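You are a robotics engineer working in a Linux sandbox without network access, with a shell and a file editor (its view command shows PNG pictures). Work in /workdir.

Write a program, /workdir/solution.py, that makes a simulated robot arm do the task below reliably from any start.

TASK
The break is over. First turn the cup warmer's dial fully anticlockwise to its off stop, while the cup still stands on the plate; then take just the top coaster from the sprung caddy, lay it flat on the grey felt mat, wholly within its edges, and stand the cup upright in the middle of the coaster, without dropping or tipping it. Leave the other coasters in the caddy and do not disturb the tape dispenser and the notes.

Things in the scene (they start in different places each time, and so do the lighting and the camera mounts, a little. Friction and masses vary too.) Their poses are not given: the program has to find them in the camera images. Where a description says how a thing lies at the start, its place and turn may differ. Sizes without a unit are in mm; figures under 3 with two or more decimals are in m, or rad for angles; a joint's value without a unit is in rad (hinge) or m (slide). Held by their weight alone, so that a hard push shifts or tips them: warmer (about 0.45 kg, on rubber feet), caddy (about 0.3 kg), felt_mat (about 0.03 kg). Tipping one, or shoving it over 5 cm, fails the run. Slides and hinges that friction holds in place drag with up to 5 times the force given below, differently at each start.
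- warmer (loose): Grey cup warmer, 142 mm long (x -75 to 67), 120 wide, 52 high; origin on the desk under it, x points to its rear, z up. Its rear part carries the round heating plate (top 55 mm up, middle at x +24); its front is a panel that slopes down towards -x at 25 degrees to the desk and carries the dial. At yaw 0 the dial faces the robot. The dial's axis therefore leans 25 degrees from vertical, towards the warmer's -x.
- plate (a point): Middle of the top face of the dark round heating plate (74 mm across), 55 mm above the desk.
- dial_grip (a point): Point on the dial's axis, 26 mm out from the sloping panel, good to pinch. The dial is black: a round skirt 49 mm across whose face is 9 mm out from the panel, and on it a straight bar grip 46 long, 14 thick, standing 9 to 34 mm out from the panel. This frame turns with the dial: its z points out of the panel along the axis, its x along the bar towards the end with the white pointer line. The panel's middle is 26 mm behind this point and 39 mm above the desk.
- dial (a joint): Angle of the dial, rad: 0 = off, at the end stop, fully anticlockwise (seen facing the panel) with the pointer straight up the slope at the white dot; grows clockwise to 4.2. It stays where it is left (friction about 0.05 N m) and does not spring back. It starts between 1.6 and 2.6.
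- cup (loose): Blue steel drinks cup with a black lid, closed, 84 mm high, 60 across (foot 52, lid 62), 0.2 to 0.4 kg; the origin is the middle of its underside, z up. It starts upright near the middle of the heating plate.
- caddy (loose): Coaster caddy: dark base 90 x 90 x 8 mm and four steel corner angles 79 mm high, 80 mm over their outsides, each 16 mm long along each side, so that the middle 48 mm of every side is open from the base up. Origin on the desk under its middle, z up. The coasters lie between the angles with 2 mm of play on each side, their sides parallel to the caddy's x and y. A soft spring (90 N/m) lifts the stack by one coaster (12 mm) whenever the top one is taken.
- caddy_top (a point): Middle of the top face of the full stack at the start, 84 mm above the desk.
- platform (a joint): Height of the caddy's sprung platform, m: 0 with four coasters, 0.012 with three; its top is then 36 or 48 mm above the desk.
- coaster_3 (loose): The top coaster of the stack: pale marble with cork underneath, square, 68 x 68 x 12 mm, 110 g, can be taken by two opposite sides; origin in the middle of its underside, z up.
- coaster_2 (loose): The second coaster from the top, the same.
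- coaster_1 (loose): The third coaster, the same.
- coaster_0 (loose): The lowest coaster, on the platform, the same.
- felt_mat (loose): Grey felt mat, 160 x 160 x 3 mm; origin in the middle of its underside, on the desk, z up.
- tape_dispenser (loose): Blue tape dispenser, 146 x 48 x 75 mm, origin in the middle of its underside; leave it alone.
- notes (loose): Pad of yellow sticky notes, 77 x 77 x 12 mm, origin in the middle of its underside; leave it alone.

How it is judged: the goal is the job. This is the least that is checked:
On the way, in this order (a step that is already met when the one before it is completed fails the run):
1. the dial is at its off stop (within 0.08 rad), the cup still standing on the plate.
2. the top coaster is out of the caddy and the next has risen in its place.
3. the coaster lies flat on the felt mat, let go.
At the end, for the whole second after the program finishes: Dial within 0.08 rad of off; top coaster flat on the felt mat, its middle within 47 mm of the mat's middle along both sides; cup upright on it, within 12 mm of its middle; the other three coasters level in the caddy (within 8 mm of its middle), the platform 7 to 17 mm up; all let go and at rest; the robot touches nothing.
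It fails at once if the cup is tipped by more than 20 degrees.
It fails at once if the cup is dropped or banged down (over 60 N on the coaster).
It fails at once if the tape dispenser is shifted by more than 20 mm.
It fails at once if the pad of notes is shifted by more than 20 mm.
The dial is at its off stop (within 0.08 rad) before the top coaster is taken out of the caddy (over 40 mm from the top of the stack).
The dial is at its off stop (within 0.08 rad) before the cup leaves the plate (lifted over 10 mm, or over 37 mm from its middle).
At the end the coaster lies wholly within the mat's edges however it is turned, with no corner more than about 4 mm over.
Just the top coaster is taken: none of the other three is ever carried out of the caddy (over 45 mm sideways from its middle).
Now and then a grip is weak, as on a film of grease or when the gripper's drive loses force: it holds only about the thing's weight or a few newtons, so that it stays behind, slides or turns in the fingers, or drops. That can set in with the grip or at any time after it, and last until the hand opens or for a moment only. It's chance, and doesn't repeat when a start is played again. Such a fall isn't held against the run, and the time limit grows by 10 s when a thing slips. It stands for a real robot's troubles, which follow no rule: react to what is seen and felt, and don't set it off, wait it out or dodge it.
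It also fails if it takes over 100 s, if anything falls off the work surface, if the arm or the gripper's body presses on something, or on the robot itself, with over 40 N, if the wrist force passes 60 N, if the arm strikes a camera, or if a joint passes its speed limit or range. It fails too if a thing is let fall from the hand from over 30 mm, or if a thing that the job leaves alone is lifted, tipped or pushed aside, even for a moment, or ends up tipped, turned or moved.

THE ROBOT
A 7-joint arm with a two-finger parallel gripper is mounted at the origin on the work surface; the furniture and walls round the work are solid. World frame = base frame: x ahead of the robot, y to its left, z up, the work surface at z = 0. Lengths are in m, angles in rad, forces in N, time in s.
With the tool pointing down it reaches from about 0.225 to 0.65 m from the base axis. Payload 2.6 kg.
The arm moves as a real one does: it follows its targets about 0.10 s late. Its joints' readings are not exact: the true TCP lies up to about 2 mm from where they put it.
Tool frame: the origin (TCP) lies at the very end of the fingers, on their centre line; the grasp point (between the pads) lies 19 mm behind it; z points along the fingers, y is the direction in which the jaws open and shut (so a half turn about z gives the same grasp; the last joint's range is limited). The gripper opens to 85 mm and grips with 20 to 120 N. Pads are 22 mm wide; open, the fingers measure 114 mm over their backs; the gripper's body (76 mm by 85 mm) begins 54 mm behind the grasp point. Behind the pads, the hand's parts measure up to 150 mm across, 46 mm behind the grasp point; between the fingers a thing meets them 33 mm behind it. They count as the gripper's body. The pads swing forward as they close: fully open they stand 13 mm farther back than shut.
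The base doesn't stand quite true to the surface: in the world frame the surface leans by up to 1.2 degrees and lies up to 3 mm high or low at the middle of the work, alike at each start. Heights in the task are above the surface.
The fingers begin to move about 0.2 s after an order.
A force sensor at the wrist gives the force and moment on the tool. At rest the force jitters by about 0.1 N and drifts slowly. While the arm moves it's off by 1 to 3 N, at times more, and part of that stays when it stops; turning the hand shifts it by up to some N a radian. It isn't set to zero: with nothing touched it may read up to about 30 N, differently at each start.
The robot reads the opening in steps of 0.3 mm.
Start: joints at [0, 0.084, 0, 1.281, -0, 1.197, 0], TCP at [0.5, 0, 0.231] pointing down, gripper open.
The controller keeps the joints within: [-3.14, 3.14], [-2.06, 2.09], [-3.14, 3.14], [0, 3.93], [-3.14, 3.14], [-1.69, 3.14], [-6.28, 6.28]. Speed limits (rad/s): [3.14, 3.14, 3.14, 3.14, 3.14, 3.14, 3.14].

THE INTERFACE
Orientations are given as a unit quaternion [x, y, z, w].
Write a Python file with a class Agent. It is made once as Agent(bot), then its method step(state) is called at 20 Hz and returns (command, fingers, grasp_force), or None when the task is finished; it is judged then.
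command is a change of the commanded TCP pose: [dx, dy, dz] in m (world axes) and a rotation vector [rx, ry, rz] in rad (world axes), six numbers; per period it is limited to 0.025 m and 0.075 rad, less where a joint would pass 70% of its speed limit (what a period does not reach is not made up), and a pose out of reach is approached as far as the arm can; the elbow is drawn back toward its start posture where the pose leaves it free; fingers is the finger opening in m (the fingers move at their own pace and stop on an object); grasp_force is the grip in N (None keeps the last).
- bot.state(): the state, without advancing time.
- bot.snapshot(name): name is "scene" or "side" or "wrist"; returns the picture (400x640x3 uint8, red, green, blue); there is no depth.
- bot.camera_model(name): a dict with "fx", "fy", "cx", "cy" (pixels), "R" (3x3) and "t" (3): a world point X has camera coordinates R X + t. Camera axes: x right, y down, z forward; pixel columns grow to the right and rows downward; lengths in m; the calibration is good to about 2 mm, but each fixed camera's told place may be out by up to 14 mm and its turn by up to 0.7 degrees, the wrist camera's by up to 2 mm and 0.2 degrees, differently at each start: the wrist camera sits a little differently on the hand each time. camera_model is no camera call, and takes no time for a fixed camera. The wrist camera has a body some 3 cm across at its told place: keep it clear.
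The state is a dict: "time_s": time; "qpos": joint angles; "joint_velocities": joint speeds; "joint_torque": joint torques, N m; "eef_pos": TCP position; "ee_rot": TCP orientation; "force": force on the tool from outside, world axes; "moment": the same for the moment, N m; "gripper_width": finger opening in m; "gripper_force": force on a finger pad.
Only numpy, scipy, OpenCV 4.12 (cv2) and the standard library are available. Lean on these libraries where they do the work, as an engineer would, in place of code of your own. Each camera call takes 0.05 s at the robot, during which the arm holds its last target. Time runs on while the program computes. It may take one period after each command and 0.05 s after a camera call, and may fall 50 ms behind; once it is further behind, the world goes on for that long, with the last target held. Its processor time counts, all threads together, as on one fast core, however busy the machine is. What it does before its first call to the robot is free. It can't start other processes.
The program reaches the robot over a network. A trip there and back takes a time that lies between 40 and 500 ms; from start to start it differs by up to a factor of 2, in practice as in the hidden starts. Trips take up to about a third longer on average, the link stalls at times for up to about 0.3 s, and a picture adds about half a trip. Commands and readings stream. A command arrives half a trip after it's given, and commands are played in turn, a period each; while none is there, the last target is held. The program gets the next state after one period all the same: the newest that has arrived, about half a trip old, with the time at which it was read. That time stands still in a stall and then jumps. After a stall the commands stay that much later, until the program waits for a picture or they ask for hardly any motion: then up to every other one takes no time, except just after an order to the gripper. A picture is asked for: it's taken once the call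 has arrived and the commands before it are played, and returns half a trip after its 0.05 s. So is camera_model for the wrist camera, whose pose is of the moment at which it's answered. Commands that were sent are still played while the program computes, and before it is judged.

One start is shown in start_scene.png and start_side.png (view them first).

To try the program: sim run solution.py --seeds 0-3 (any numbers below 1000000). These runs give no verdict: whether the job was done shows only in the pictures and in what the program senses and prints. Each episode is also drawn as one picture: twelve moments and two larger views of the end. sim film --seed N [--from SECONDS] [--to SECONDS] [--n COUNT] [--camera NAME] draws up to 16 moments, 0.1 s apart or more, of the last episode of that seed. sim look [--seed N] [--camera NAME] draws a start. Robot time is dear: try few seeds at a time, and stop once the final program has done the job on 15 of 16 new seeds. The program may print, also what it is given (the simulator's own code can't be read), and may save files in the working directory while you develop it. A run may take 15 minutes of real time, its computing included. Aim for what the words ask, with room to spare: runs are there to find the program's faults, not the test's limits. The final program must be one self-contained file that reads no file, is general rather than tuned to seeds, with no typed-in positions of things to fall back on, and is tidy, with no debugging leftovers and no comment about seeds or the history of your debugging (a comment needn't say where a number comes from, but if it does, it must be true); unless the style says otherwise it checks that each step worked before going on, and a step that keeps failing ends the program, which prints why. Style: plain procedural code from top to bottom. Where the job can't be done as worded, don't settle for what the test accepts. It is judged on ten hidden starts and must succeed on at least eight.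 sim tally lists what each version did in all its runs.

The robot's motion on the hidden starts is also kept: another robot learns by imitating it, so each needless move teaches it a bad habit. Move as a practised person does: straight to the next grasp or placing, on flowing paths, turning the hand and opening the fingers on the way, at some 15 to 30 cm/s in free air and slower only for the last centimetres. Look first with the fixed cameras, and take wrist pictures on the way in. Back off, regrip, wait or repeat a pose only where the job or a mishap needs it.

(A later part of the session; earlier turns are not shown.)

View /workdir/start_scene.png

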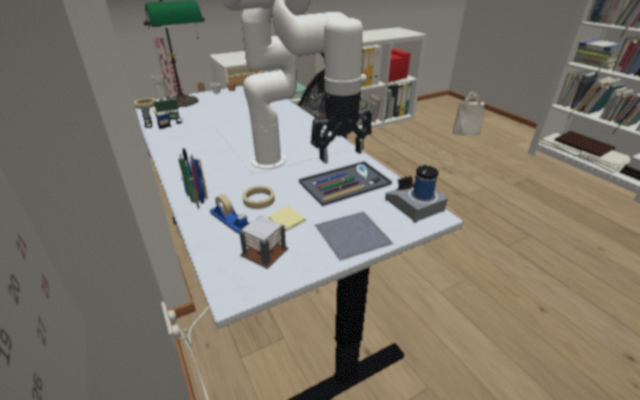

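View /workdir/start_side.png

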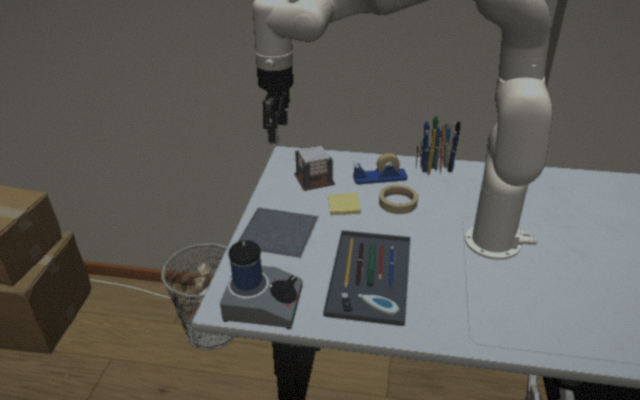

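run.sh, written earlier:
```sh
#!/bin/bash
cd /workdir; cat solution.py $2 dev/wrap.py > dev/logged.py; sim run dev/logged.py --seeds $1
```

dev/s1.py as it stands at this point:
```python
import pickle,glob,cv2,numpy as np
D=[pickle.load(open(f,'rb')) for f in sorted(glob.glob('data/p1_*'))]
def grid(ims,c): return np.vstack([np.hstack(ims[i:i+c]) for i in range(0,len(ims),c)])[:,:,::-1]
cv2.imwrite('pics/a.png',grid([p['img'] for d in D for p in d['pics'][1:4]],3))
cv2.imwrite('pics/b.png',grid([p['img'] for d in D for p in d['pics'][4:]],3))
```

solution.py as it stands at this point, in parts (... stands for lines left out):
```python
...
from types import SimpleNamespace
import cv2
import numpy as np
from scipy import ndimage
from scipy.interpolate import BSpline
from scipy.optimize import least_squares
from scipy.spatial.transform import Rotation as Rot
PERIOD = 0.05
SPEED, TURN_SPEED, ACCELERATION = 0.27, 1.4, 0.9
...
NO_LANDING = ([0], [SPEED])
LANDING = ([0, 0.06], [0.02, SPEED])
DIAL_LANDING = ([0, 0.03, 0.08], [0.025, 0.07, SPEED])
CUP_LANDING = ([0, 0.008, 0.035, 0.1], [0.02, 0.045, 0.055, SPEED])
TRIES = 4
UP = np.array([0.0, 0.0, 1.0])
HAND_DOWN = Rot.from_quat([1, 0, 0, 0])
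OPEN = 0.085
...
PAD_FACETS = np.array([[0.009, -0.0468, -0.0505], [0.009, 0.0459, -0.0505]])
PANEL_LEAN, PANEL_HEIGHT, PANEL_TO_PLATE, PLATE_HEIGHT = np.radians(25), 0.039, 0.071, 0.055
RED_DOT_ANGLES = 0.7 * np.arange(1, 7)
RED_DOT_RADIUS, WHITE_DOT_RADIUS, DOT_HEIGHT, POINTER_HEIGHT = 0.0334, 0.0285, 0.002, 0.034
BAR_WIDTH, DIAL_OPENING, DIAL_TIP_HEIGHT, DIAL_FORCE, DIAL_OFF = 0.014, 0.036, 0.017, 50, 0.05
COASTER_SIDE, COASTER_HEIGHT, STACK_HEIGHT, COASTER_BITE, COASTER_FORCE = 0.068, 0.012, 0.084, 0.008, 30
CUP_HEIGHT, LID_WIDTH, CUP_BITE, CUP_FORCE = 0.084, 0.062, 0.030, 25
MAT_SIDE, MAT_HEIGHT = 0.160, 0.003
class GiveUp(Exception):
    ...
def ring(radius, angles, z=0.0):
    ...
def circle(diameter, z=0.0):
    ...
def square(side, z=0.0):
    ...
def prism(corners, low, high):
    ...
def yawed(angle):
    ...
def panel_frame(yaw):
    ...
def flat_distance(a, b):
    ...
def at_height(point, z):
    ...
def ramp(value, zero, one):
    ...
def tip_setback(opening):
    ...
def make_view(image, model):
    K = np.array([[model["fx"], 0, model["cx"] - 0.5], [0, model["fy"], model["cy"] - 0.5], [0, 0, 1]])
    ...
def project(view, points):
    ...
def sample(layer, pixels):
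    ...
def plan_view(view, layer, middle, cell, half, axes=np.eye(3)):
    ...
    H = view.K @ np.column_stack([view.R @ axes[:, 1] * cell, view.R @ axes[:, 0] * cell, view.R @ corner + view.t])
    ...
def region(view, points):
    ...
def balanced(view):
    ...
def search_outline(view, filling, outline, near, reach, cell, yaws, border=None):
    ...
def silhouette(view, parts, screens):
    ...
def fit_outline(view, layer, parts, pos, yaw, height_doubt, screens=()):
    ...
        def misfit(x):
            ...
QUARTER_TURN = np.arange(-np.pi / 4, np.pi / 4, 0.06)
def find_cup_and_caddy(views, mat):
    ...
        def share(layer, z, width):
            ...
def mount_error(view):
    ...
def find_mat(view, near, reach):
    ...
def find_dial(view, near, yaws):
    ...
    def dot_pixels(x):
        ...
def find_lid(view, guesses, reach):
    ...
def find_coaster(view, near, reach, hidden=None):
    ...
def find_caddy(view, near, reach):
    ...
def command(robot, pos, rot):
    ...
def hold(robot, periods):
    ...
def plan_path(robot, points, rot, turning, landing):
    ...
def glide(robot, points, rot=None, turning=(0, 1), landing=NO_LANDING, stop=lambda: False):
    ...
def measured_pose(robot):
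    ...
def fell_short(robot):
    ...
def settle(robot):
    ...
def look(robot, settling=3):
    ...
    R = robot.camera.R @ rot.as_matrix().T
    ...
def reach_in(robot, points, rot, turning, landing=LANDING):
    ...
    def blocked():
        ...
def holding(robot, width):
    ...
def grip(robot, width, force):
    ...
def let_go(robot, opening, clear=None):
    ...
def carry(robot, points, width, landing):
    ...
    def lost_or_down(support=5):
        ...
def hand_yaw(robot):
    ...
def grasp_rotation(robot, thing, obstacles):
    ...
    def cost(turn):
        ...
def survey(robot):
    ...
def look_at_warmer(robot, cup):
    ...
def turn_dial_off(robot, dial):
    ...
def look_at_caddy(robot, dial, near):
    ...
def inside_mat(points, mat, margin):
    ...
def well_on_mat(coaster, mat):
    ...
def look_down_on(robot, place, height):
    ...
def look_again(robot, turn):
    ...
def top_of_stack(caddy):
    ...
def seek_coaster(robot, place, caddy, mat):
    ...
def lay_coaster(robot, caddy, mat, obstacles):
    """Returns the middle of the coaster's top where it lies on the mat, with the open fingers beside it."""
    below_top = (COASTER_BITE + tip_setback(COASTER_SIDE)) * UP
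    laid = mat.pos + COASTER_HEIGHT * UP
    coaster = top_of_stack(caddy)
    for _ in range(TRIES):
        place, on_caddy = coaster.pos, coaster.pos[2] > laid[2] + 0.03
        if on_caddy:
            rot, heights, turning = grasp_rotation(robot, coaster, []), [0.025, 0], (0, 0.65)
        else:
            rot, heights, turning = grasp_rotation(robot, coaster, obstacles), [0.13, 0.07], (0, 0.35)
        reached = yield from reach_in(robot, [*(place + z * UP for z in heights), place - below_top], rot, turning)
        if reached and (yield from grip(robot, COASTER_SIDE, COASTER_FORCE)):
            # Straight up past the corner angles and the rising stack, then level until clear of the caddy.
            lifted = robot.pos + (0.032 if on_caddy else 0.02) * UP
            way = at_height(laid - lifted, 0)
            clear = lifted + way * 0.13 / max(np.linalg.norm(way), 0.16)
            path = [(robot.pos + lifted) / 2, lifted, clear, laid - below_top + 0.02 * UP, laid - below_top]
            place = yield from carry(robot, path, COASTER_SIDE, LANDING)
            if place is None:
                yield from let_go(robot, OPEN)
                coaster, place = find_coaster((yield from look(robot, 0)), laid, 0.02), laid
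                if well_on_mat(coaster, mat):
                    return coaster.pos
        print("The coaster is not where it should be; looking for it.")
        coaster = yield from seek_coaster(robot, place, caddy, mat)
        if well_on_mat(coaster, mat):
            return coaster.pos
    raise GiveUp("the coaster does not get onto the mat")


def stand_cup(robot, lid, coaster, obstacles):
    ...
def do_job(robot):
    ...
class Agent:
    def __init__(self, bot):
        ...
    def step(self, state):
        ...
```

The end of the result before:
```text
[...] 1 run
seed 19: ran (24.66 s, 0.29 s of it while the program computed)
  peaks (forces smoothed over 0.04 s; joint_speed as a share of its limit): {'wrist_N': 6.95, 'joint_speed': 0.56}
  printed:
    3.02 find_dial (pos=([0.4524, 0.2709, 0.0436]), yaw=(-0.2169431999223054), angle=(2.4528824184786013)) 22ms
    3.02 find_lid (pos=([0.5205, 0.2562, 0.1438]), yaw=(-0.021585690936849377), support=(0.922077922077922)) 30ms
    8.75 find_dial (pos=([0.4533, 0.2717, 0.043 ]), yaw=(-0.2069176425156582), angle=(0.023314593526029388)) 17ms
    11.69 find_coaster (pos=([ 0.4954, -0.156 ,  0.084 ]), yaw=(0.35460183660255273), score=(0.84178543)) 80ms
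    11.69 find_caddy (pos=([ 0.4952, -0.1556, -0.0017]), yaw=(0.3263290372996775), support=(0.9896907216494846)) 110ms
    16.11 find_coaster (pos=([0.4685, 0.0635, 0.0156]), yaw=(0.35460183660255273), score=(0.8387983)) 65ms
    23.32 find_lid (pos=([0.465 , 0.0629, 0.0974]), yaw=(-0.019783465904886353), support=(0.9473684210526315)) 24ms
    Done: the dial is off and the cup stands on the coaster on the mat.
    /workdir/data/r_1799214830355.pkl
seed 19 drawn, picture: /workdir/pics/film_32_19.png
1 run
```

```bash
cd /workdir; sim run solution.py --seeds 100-107
```

```text
seed 100: ran (24.16 s, 0.29 s of it while the program computed)
  peaks (forces smoothed over 0.04 s; joint_speed as a share of its limit): {'wrist_N': 13.31, 'joint_speed': 0.58}
  printed:
    Done: the dial is off and the cup stands on the coaster on the mat.
seed 101: ran (22.16 s, 0.32 s of it while the program computed)
  peaks (forces smoothed over 0.04 s; joint_speed as a share of its limit): {'wrist_N': 8.6, 'joint_speed': 0.41}
  printed:
    Done: the dial is off and the cup stands on the coaster on the mat.
seed 102: ran (22.44 s, 0.31 s of it while the program computed)
  peaks (forces smoothed over 0.04 s; joint_speed as a share of its limit): {'wrist_N': 9.52, 'joint_speed': 0.43}
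  printed:
    Done: the dial is off and the cup stands on the coaster on the mat.
seed 103: ran (27.37 s, 0.28 s of it while the program computed)
  peaks (forces smoothed over 0.04 s; joint_speed as a share of its limit): {'wrist_N': 11.03, 'joint_speed': 0.67}
  printed:
    The dial is not seen to be off; looking again.
    Done: the dial is off and the cup stands on the coaster on the mat.
seed 104: ran (23.27 s, 0.35 s of it while the program computed)
  peaks (forces smoothed over 0.04 s; joint_speed as a share of its limit): {'wrist_N': 9.54, 'joint_speed': 0.62}
  printed:
    Done: the dial is off and the cup stands on the coaster on the mat.
seed 105: ran (24.57 s, 0.35 s of it while the program computed)
  peaks (forces smoothed over 0.04 s; joint_speed as a share of its limit): {'wrist_N': 11.93, 'joint_speed': 0.43}
  printed:
    Done: the dial is off and the cup stands on the coaster on the mat.
seed 106: ran (24.54 s, 0.3 s of it while the program computed)
  peaks (forces smoothed over 0.04 s; joint_speed as a share of its limit): {'wrist_N': 12.14, 'joint_speed': 0.7}
  printed:
    Done: the dial is off and the cup stands on the coaster on the mat.
seed 107: ran (23.87 s, 0.3 s of it while the program computed)
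  peaks (forces smoothed over 0.04 s; joint_speed as a share of its limit): {'wrist_N': 14.01, 'joint_speed': 0.43}
  printed:
    Done: the dial is off and the cup stands on the coaster on the mat.
seed 100 drawn, picture: /workdir/pics/film_40_100.png
seed 101 drawn, picture: /workdir/pics/film_40_101.png
seed 102 drawn, picture: /workdir/pics/film_40_102.png
seed 103 drawn, picture: /workdir/pics/film_40_103.png
seed 104 drawn, picture: /workdir/pics/film_40_104.png
seed 105 drawn, picture: /workdir/pics/film_40_105.png
seed 106 drawn, picture: /workdir/pics/film_40_106.png
seed 107 drawn, picture: /workdir/pics/film_40_107.png
8 run
```

```bash
cd /workdir; cat > dev/ends.py <<'E'
import cv2,sys,numpy as np
ims=[cv2.resize(cv2.imread(f)[675:],None,fx=.8,fy=.8,interpolation=cv2.INTER_AREA) for f in sys.argv[1:]]
cv2.imwrite('pics/a.png',np.vstack([np.hstack(ims[i:i+2]) for i in range(0,len(ims),2)]))
E
python3 dev/ends.py pics/film_40_10*.png; sim film --seed 103 --from 4.5 --to 12 --n 16 --camera wrist
```

View /workdir/pics/a.png

```text
picture: /workdir/pics/part_0_103.png
```

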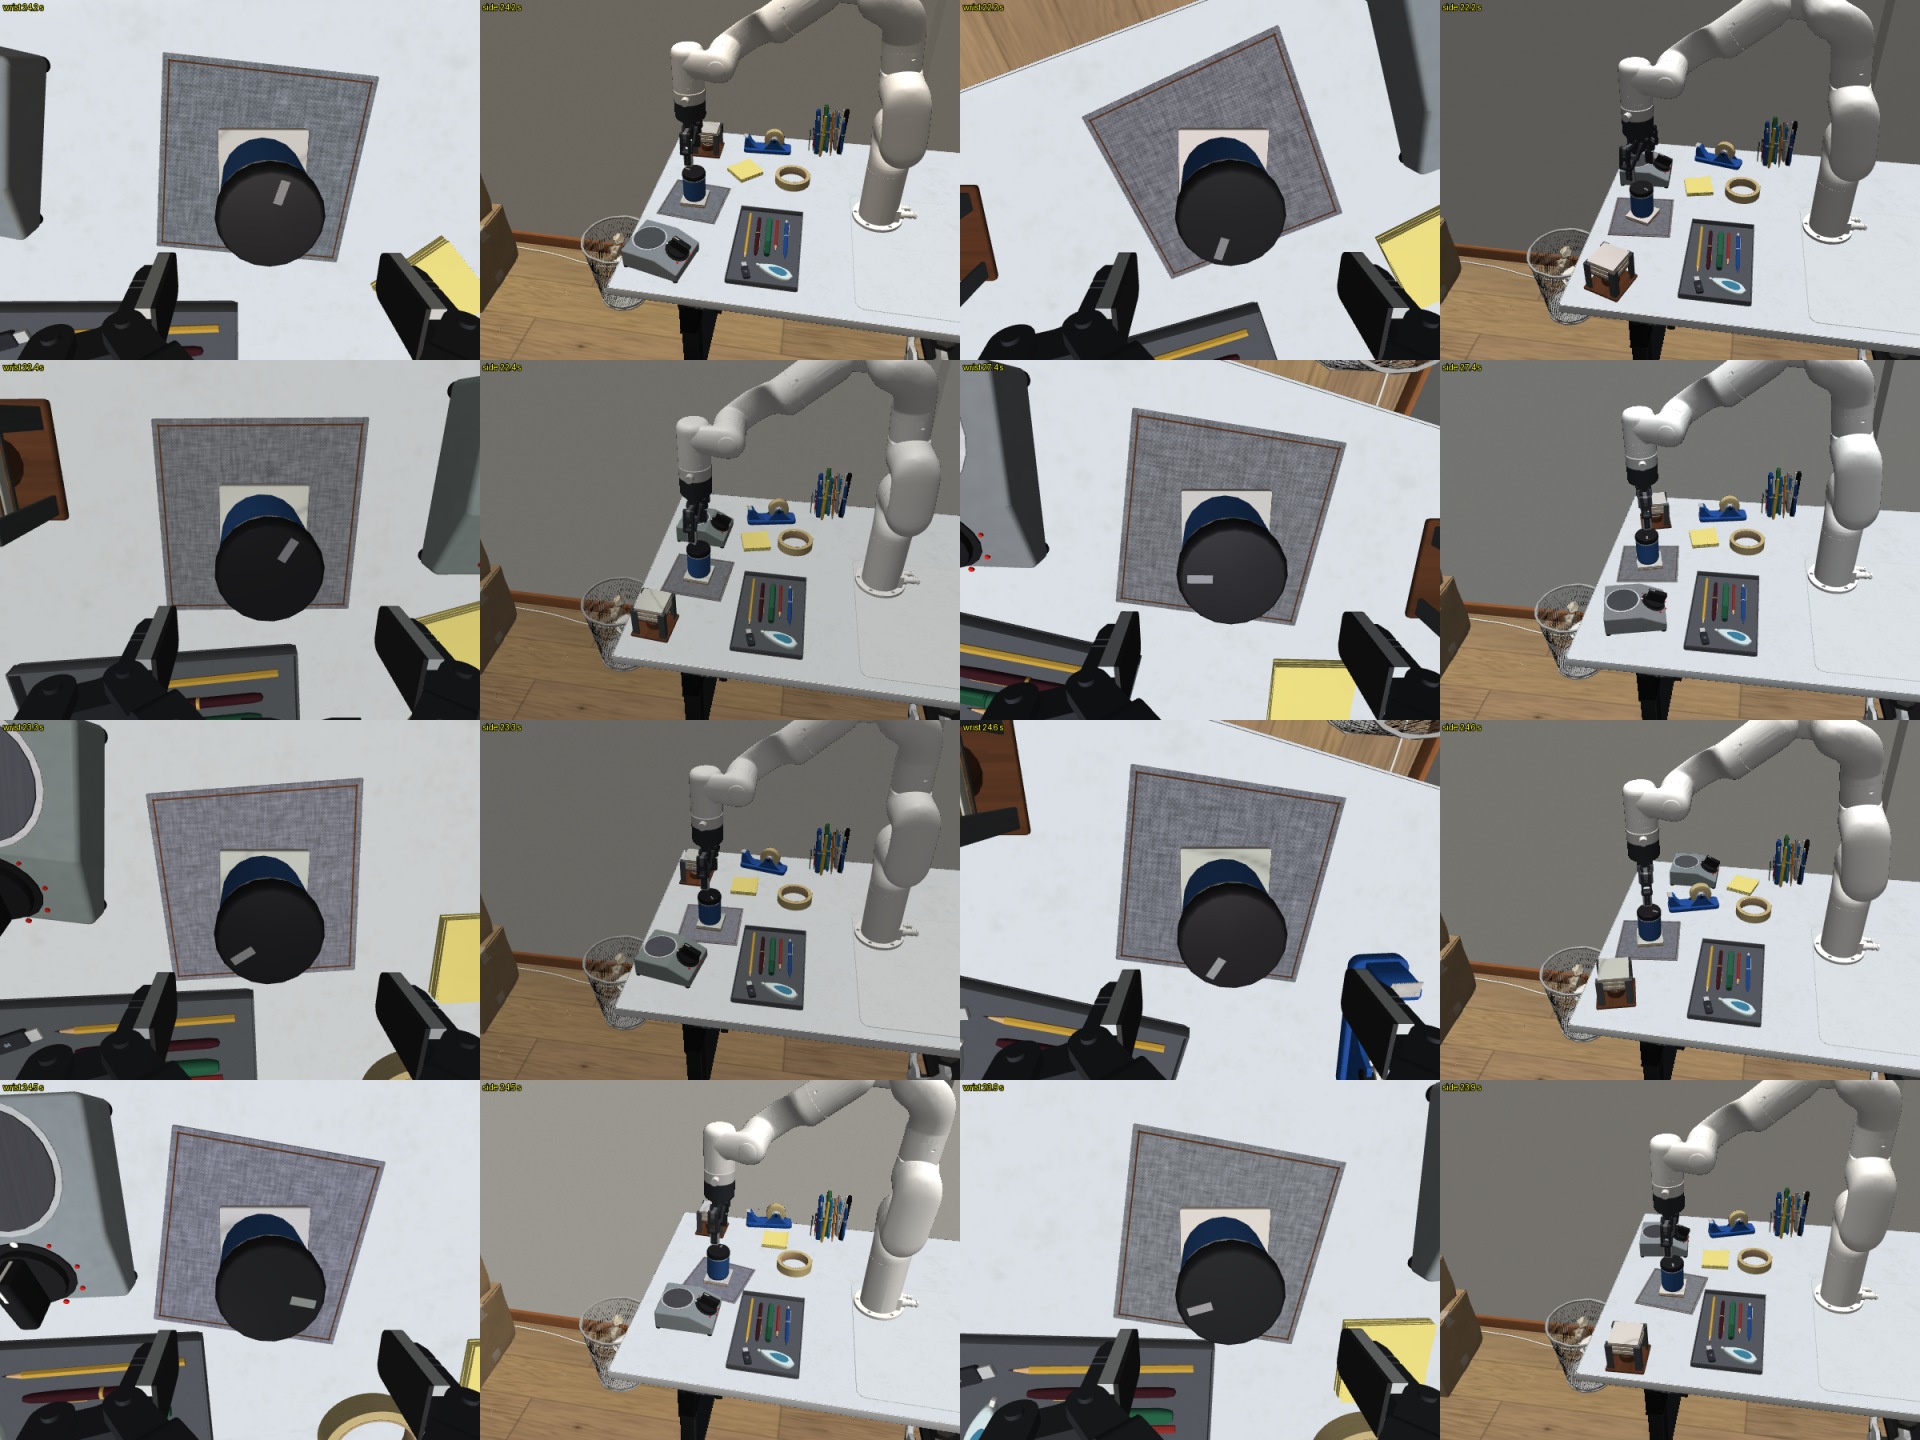

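View /workdir/pics/part_0_103.png

```bash
cd /workdir; F=$(for s in $(seq 200 235); do sim look --seed $s --camera side | awk '{print $2}'; done); python3 - $F <<'E'
import cv2,sys,numpy as np
ims=[cv2.imread(f)[100:360,170:490].copy() for f in sys.argv[1:]]
for i,m in enumerate(ims): cv2.putText(m,str(200+i),(3,15),0,.5,(0,255,255))
cv2.imwrite('pics/b.png',np.vstack([np.hstack(ims[i:i+6]) for i in range(0,36,6)]))
E
```

View /workdir/pics/b.png

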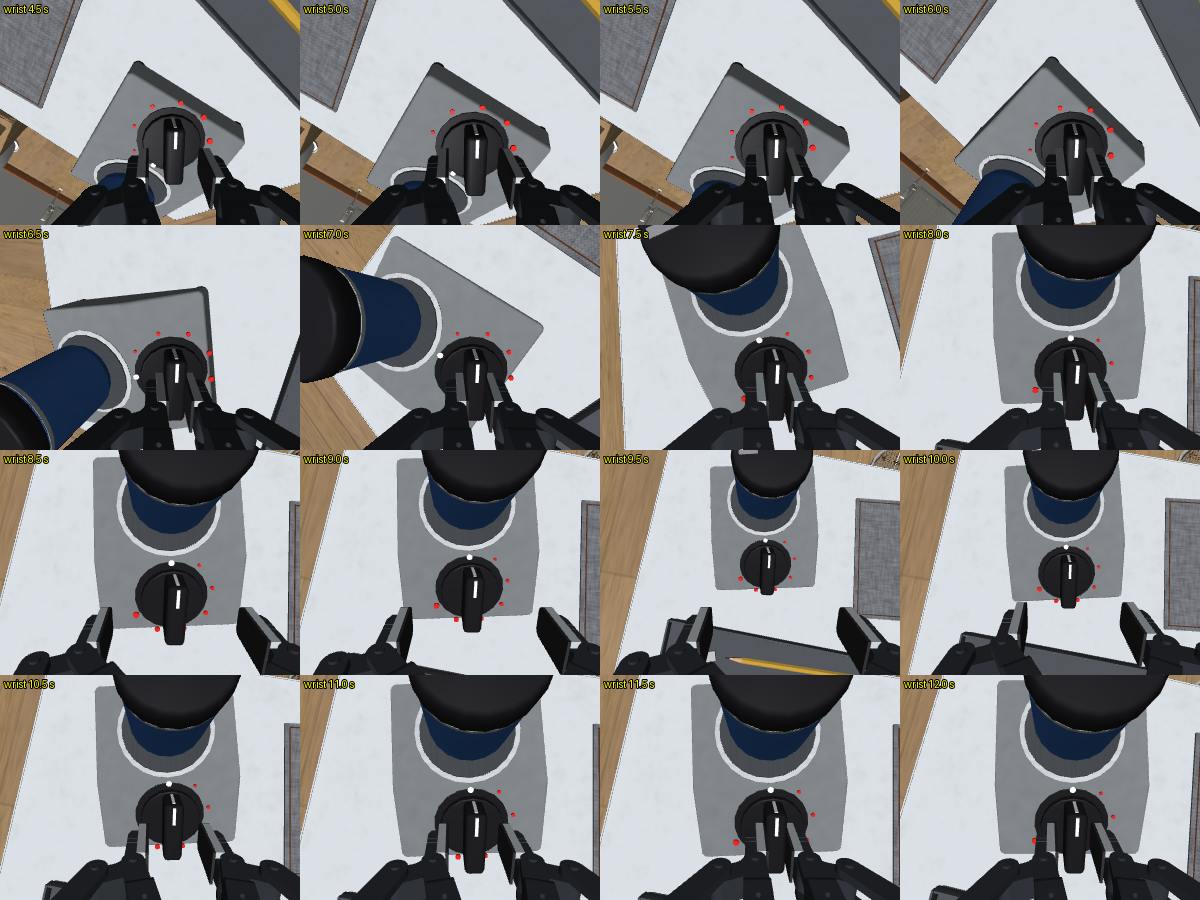

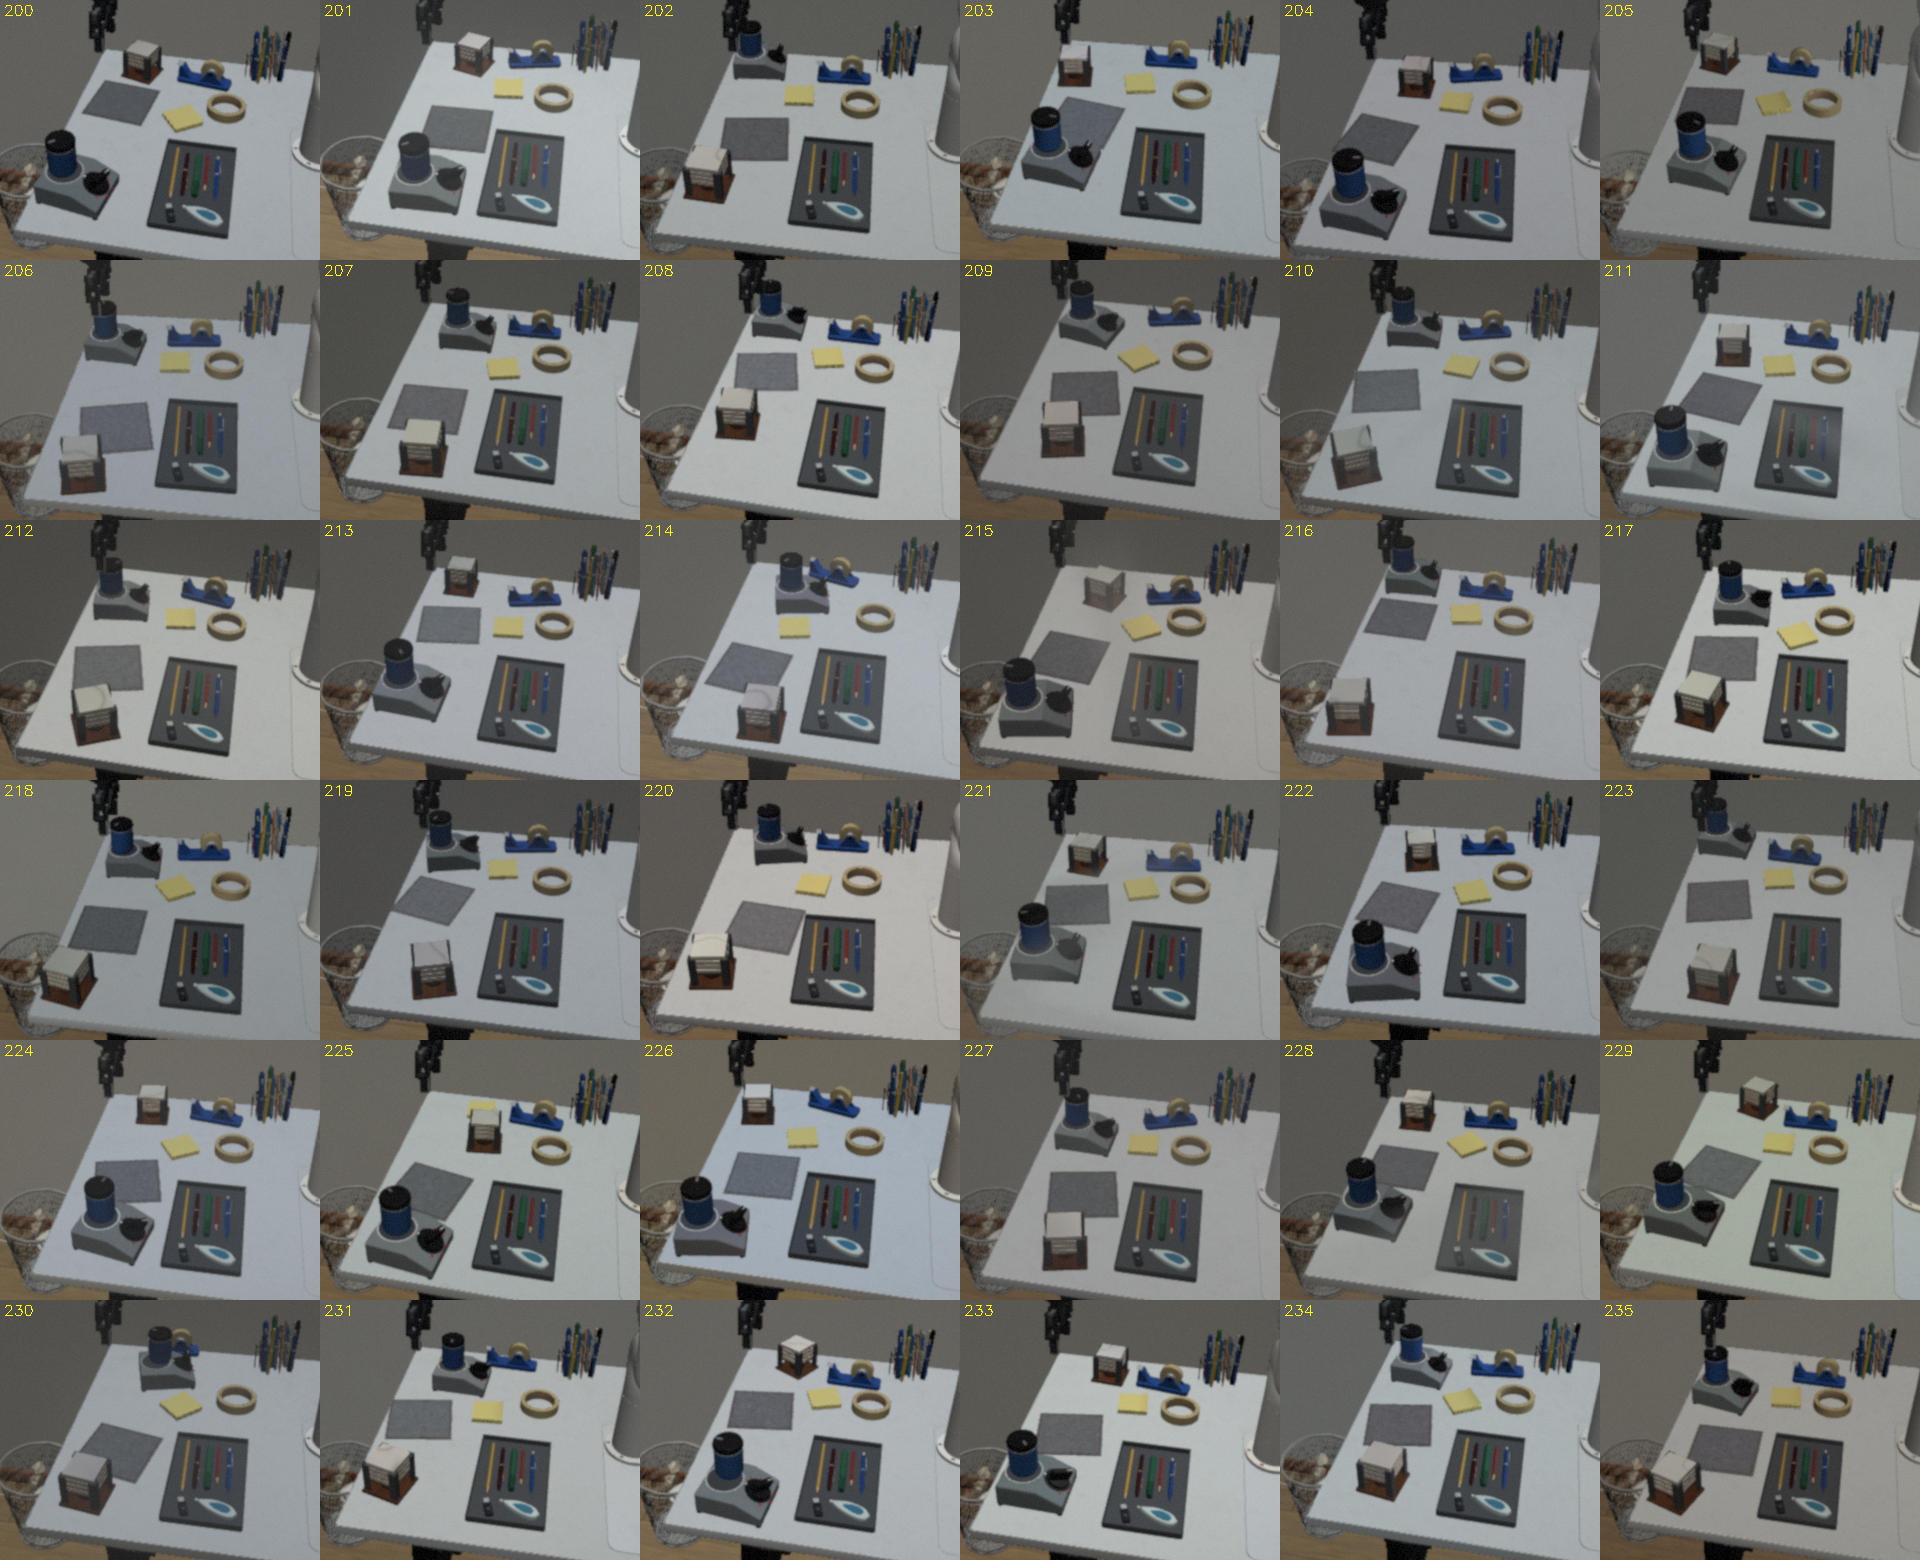

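```bash
cd /workdir; python3 - <<'E'
s=open('solution.py').read()
i=s.index("            # Straight up past the corner");j=s.index("            place = yield from carry(robot, path, COASTER")
s=s[:i]+'''            # Straight up, and unless the mat is close by, at a height that clears the caddy and the tape dispenser.
            target = laid - below_top
            far = on_caddy or flat_distance(place, laid) > 0.1
            lifted = at_height(robot.pos, max(robot.pos[2] + 0.03, target[2] + 0.095 * far))
            path = [(robot.pos + lifted) / 2, lifted, at_height(target, lifted[2]), target + 0.02 * UP, target]
'''+s[j:]
open('solution.py','w').write(s)
E
for s in 103 214 230; do dev/run.sh $s | grep -v -e mount_error -e find_coaster & done; wait
```

```text
seed 230: ran (23.56 s, 0.36 s of it while the program computed)
  peaks (forces smoothed over 0.04 s; joint_speed as a share of its limit): {'wrist_N': 11.06, 'joint_speed': 0.44}
  printed:
    0.00 find_mat (pos=([0.4769, 0.1019, 0.0036]), yaw=(-0.20419798072206397), support=(1.0)) 98ms
    0.00 find_cup_and_caddy [([ 0.44 , -0.215,  0.   ]), ([0.505, 0.25 , 0.   ])] 37ms
    2.84 find_dial (pos=([ 0.3745, -0.223 ,  0.0382]), yaw=(0.2563488442262077), angle=(1.6201298736830727)) 25ms
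    2.84 find_lid (pos=([ 0.4328, -0.2146,  0.1362]), yaw=(0.06293164461820984), support=(0.974025974025974)) 27ms
    7.17 find_dial (pos=([ 0.3748, -0.2222,  0.0371]), yaw=(0.2636198325573897), angle=(0.00671550879833976)) 18ms
    10.38 find_caddy (pos=([0.5059, 0.2491, 0.0031]), yaw=(-0.13963057218569755), support=(0.9732142857142857)) 124ms
    22.16 find_lid (pos=([0.4763, 0.1027, 0.0981]), yaw=(0.04222284959733066), support=(0.9473684210526315)) 28ms
    Done: the dial is off and the cup stands on the coaster on the mat.
    /workdir/data/r_1799215027247.pkl
seed 230 drawn, picture: /workdir/pics/film_43_230.png
1 run
seed 214: ran (23.4 s, 0.24 s of it while the program computed)
  peaks (forces smoothed over 0.04 s; joint_speed as a share of its limit): {'wrist_N': 9.14, 'joint_speed': 0.44}
  printed:
    0.00 find_mat (pos=([0.4972, 0.1172, 0.004 ]), yaw=(-0.1347206873042415), support=(1.0)) 93ms
    0.00 find_cup_and_caddy [([ 0.46 , -0.175,  0.   ]), ([0.43 , 0.285, 0.   ])] 24ms
    2.58 find_dial (pos=([ 0.3857, -0.188 ,  0.0388]), yaw=(0.2087541320532616), angle=(2.0083824699164676)) 21ms
    2.58 find_lid (pos=([ 0.4556, -0.173 ,  0.1372]), yaw=(0.01966943244997312), support=(0.9605263157894737)) 24ms
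    7.37 find_dial (pos=([ 0.3861, -0.1871,  0.0378]), yaw=(0.2163871660502659), angle=(0.008820858103754976)) 18ms
    10.44 find_caddy (pos=([0.4305, 0.2857, 0.0026]), yaw=(0.03736908586896014), support=(0.9)) 122ms
    22.07 find_lid (pos=([0.4966, 0.1181, 0.0986]), yaw=(-0.03847960997976271), support=(0.9210526315789473)) 26ms
    Done: the dial is off and the cup stands on the coaster on the mat.
    /workdir/data/r_1799215027720.pkl
seed 214 drawn, picture: /workdir/pics/film_41_214.png
1 run
seed 103: ran (27.34 s, 0.33 s of it while the program computed)
  peaks (forces smoothed over 0.04 s; joint_speed as a share of its limit): {'wrist_N': 19.95, 'joint_speed': 0.68}
  printed:
    0.00 find_mat (pos=([ 0.4847, -0.0087,  0.0033]), yaw=(0.12587752068692395), support=(1.0)) 83ms
    0.00 find_cup_and_caddy [([0.51 , 0.195, 0.   ]), ([ 0.515, -0.21 ,  0.   ])] 24ms
    2.77 find_dial (pos=([0.4357, 0.1894, 0.0431]), yaw=(0.1866001128439972), angle=(2.590439105483186)) 19ms
    2.77 find_lid (pos=([0.5075, 0.2006, 0.1427]), yaw=(0.10427572105184396), support=(0.9868421052631579)) 28ms
    8.57 find_dial (pos=([0.4373, 0.1902, 0.0417]), yaw=(0.234931632847582), angle=(0.057950515487469906)) 17ms
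    The dial is not seen to be off; looking again.
    9.48 find_dial (pos=([0.4369, 0.1897, 0.0417]), yaw=(0.23557336764320072), angle=(0.0533915592407058)) 18ms
    12.25 find_dial (pos=([0.4373, 0.1903, 0.0416]), yaw=(0.24377008674300482), angle=(0.01059384462224957)) 19ms
    15.08 find_caddy (pos=([ 0.5083, -0.2173, -0.0018]), yaw=(0.28201496160545786), support=(1.0)) 110ms
    25.95 find_lid (pos=([ 0.4898, -0.0071,  0.0976]), yaw=(-0.029710632240079596), support=(0.9342105263157895)) 34ms
    Done: the dial is off and the cup stands on the coaster on the mat.
    /workdir/data/r_1799215031414.pkl
seed 103 drawn, picture: /workdir/pics/film_42_103.png
1 run
```

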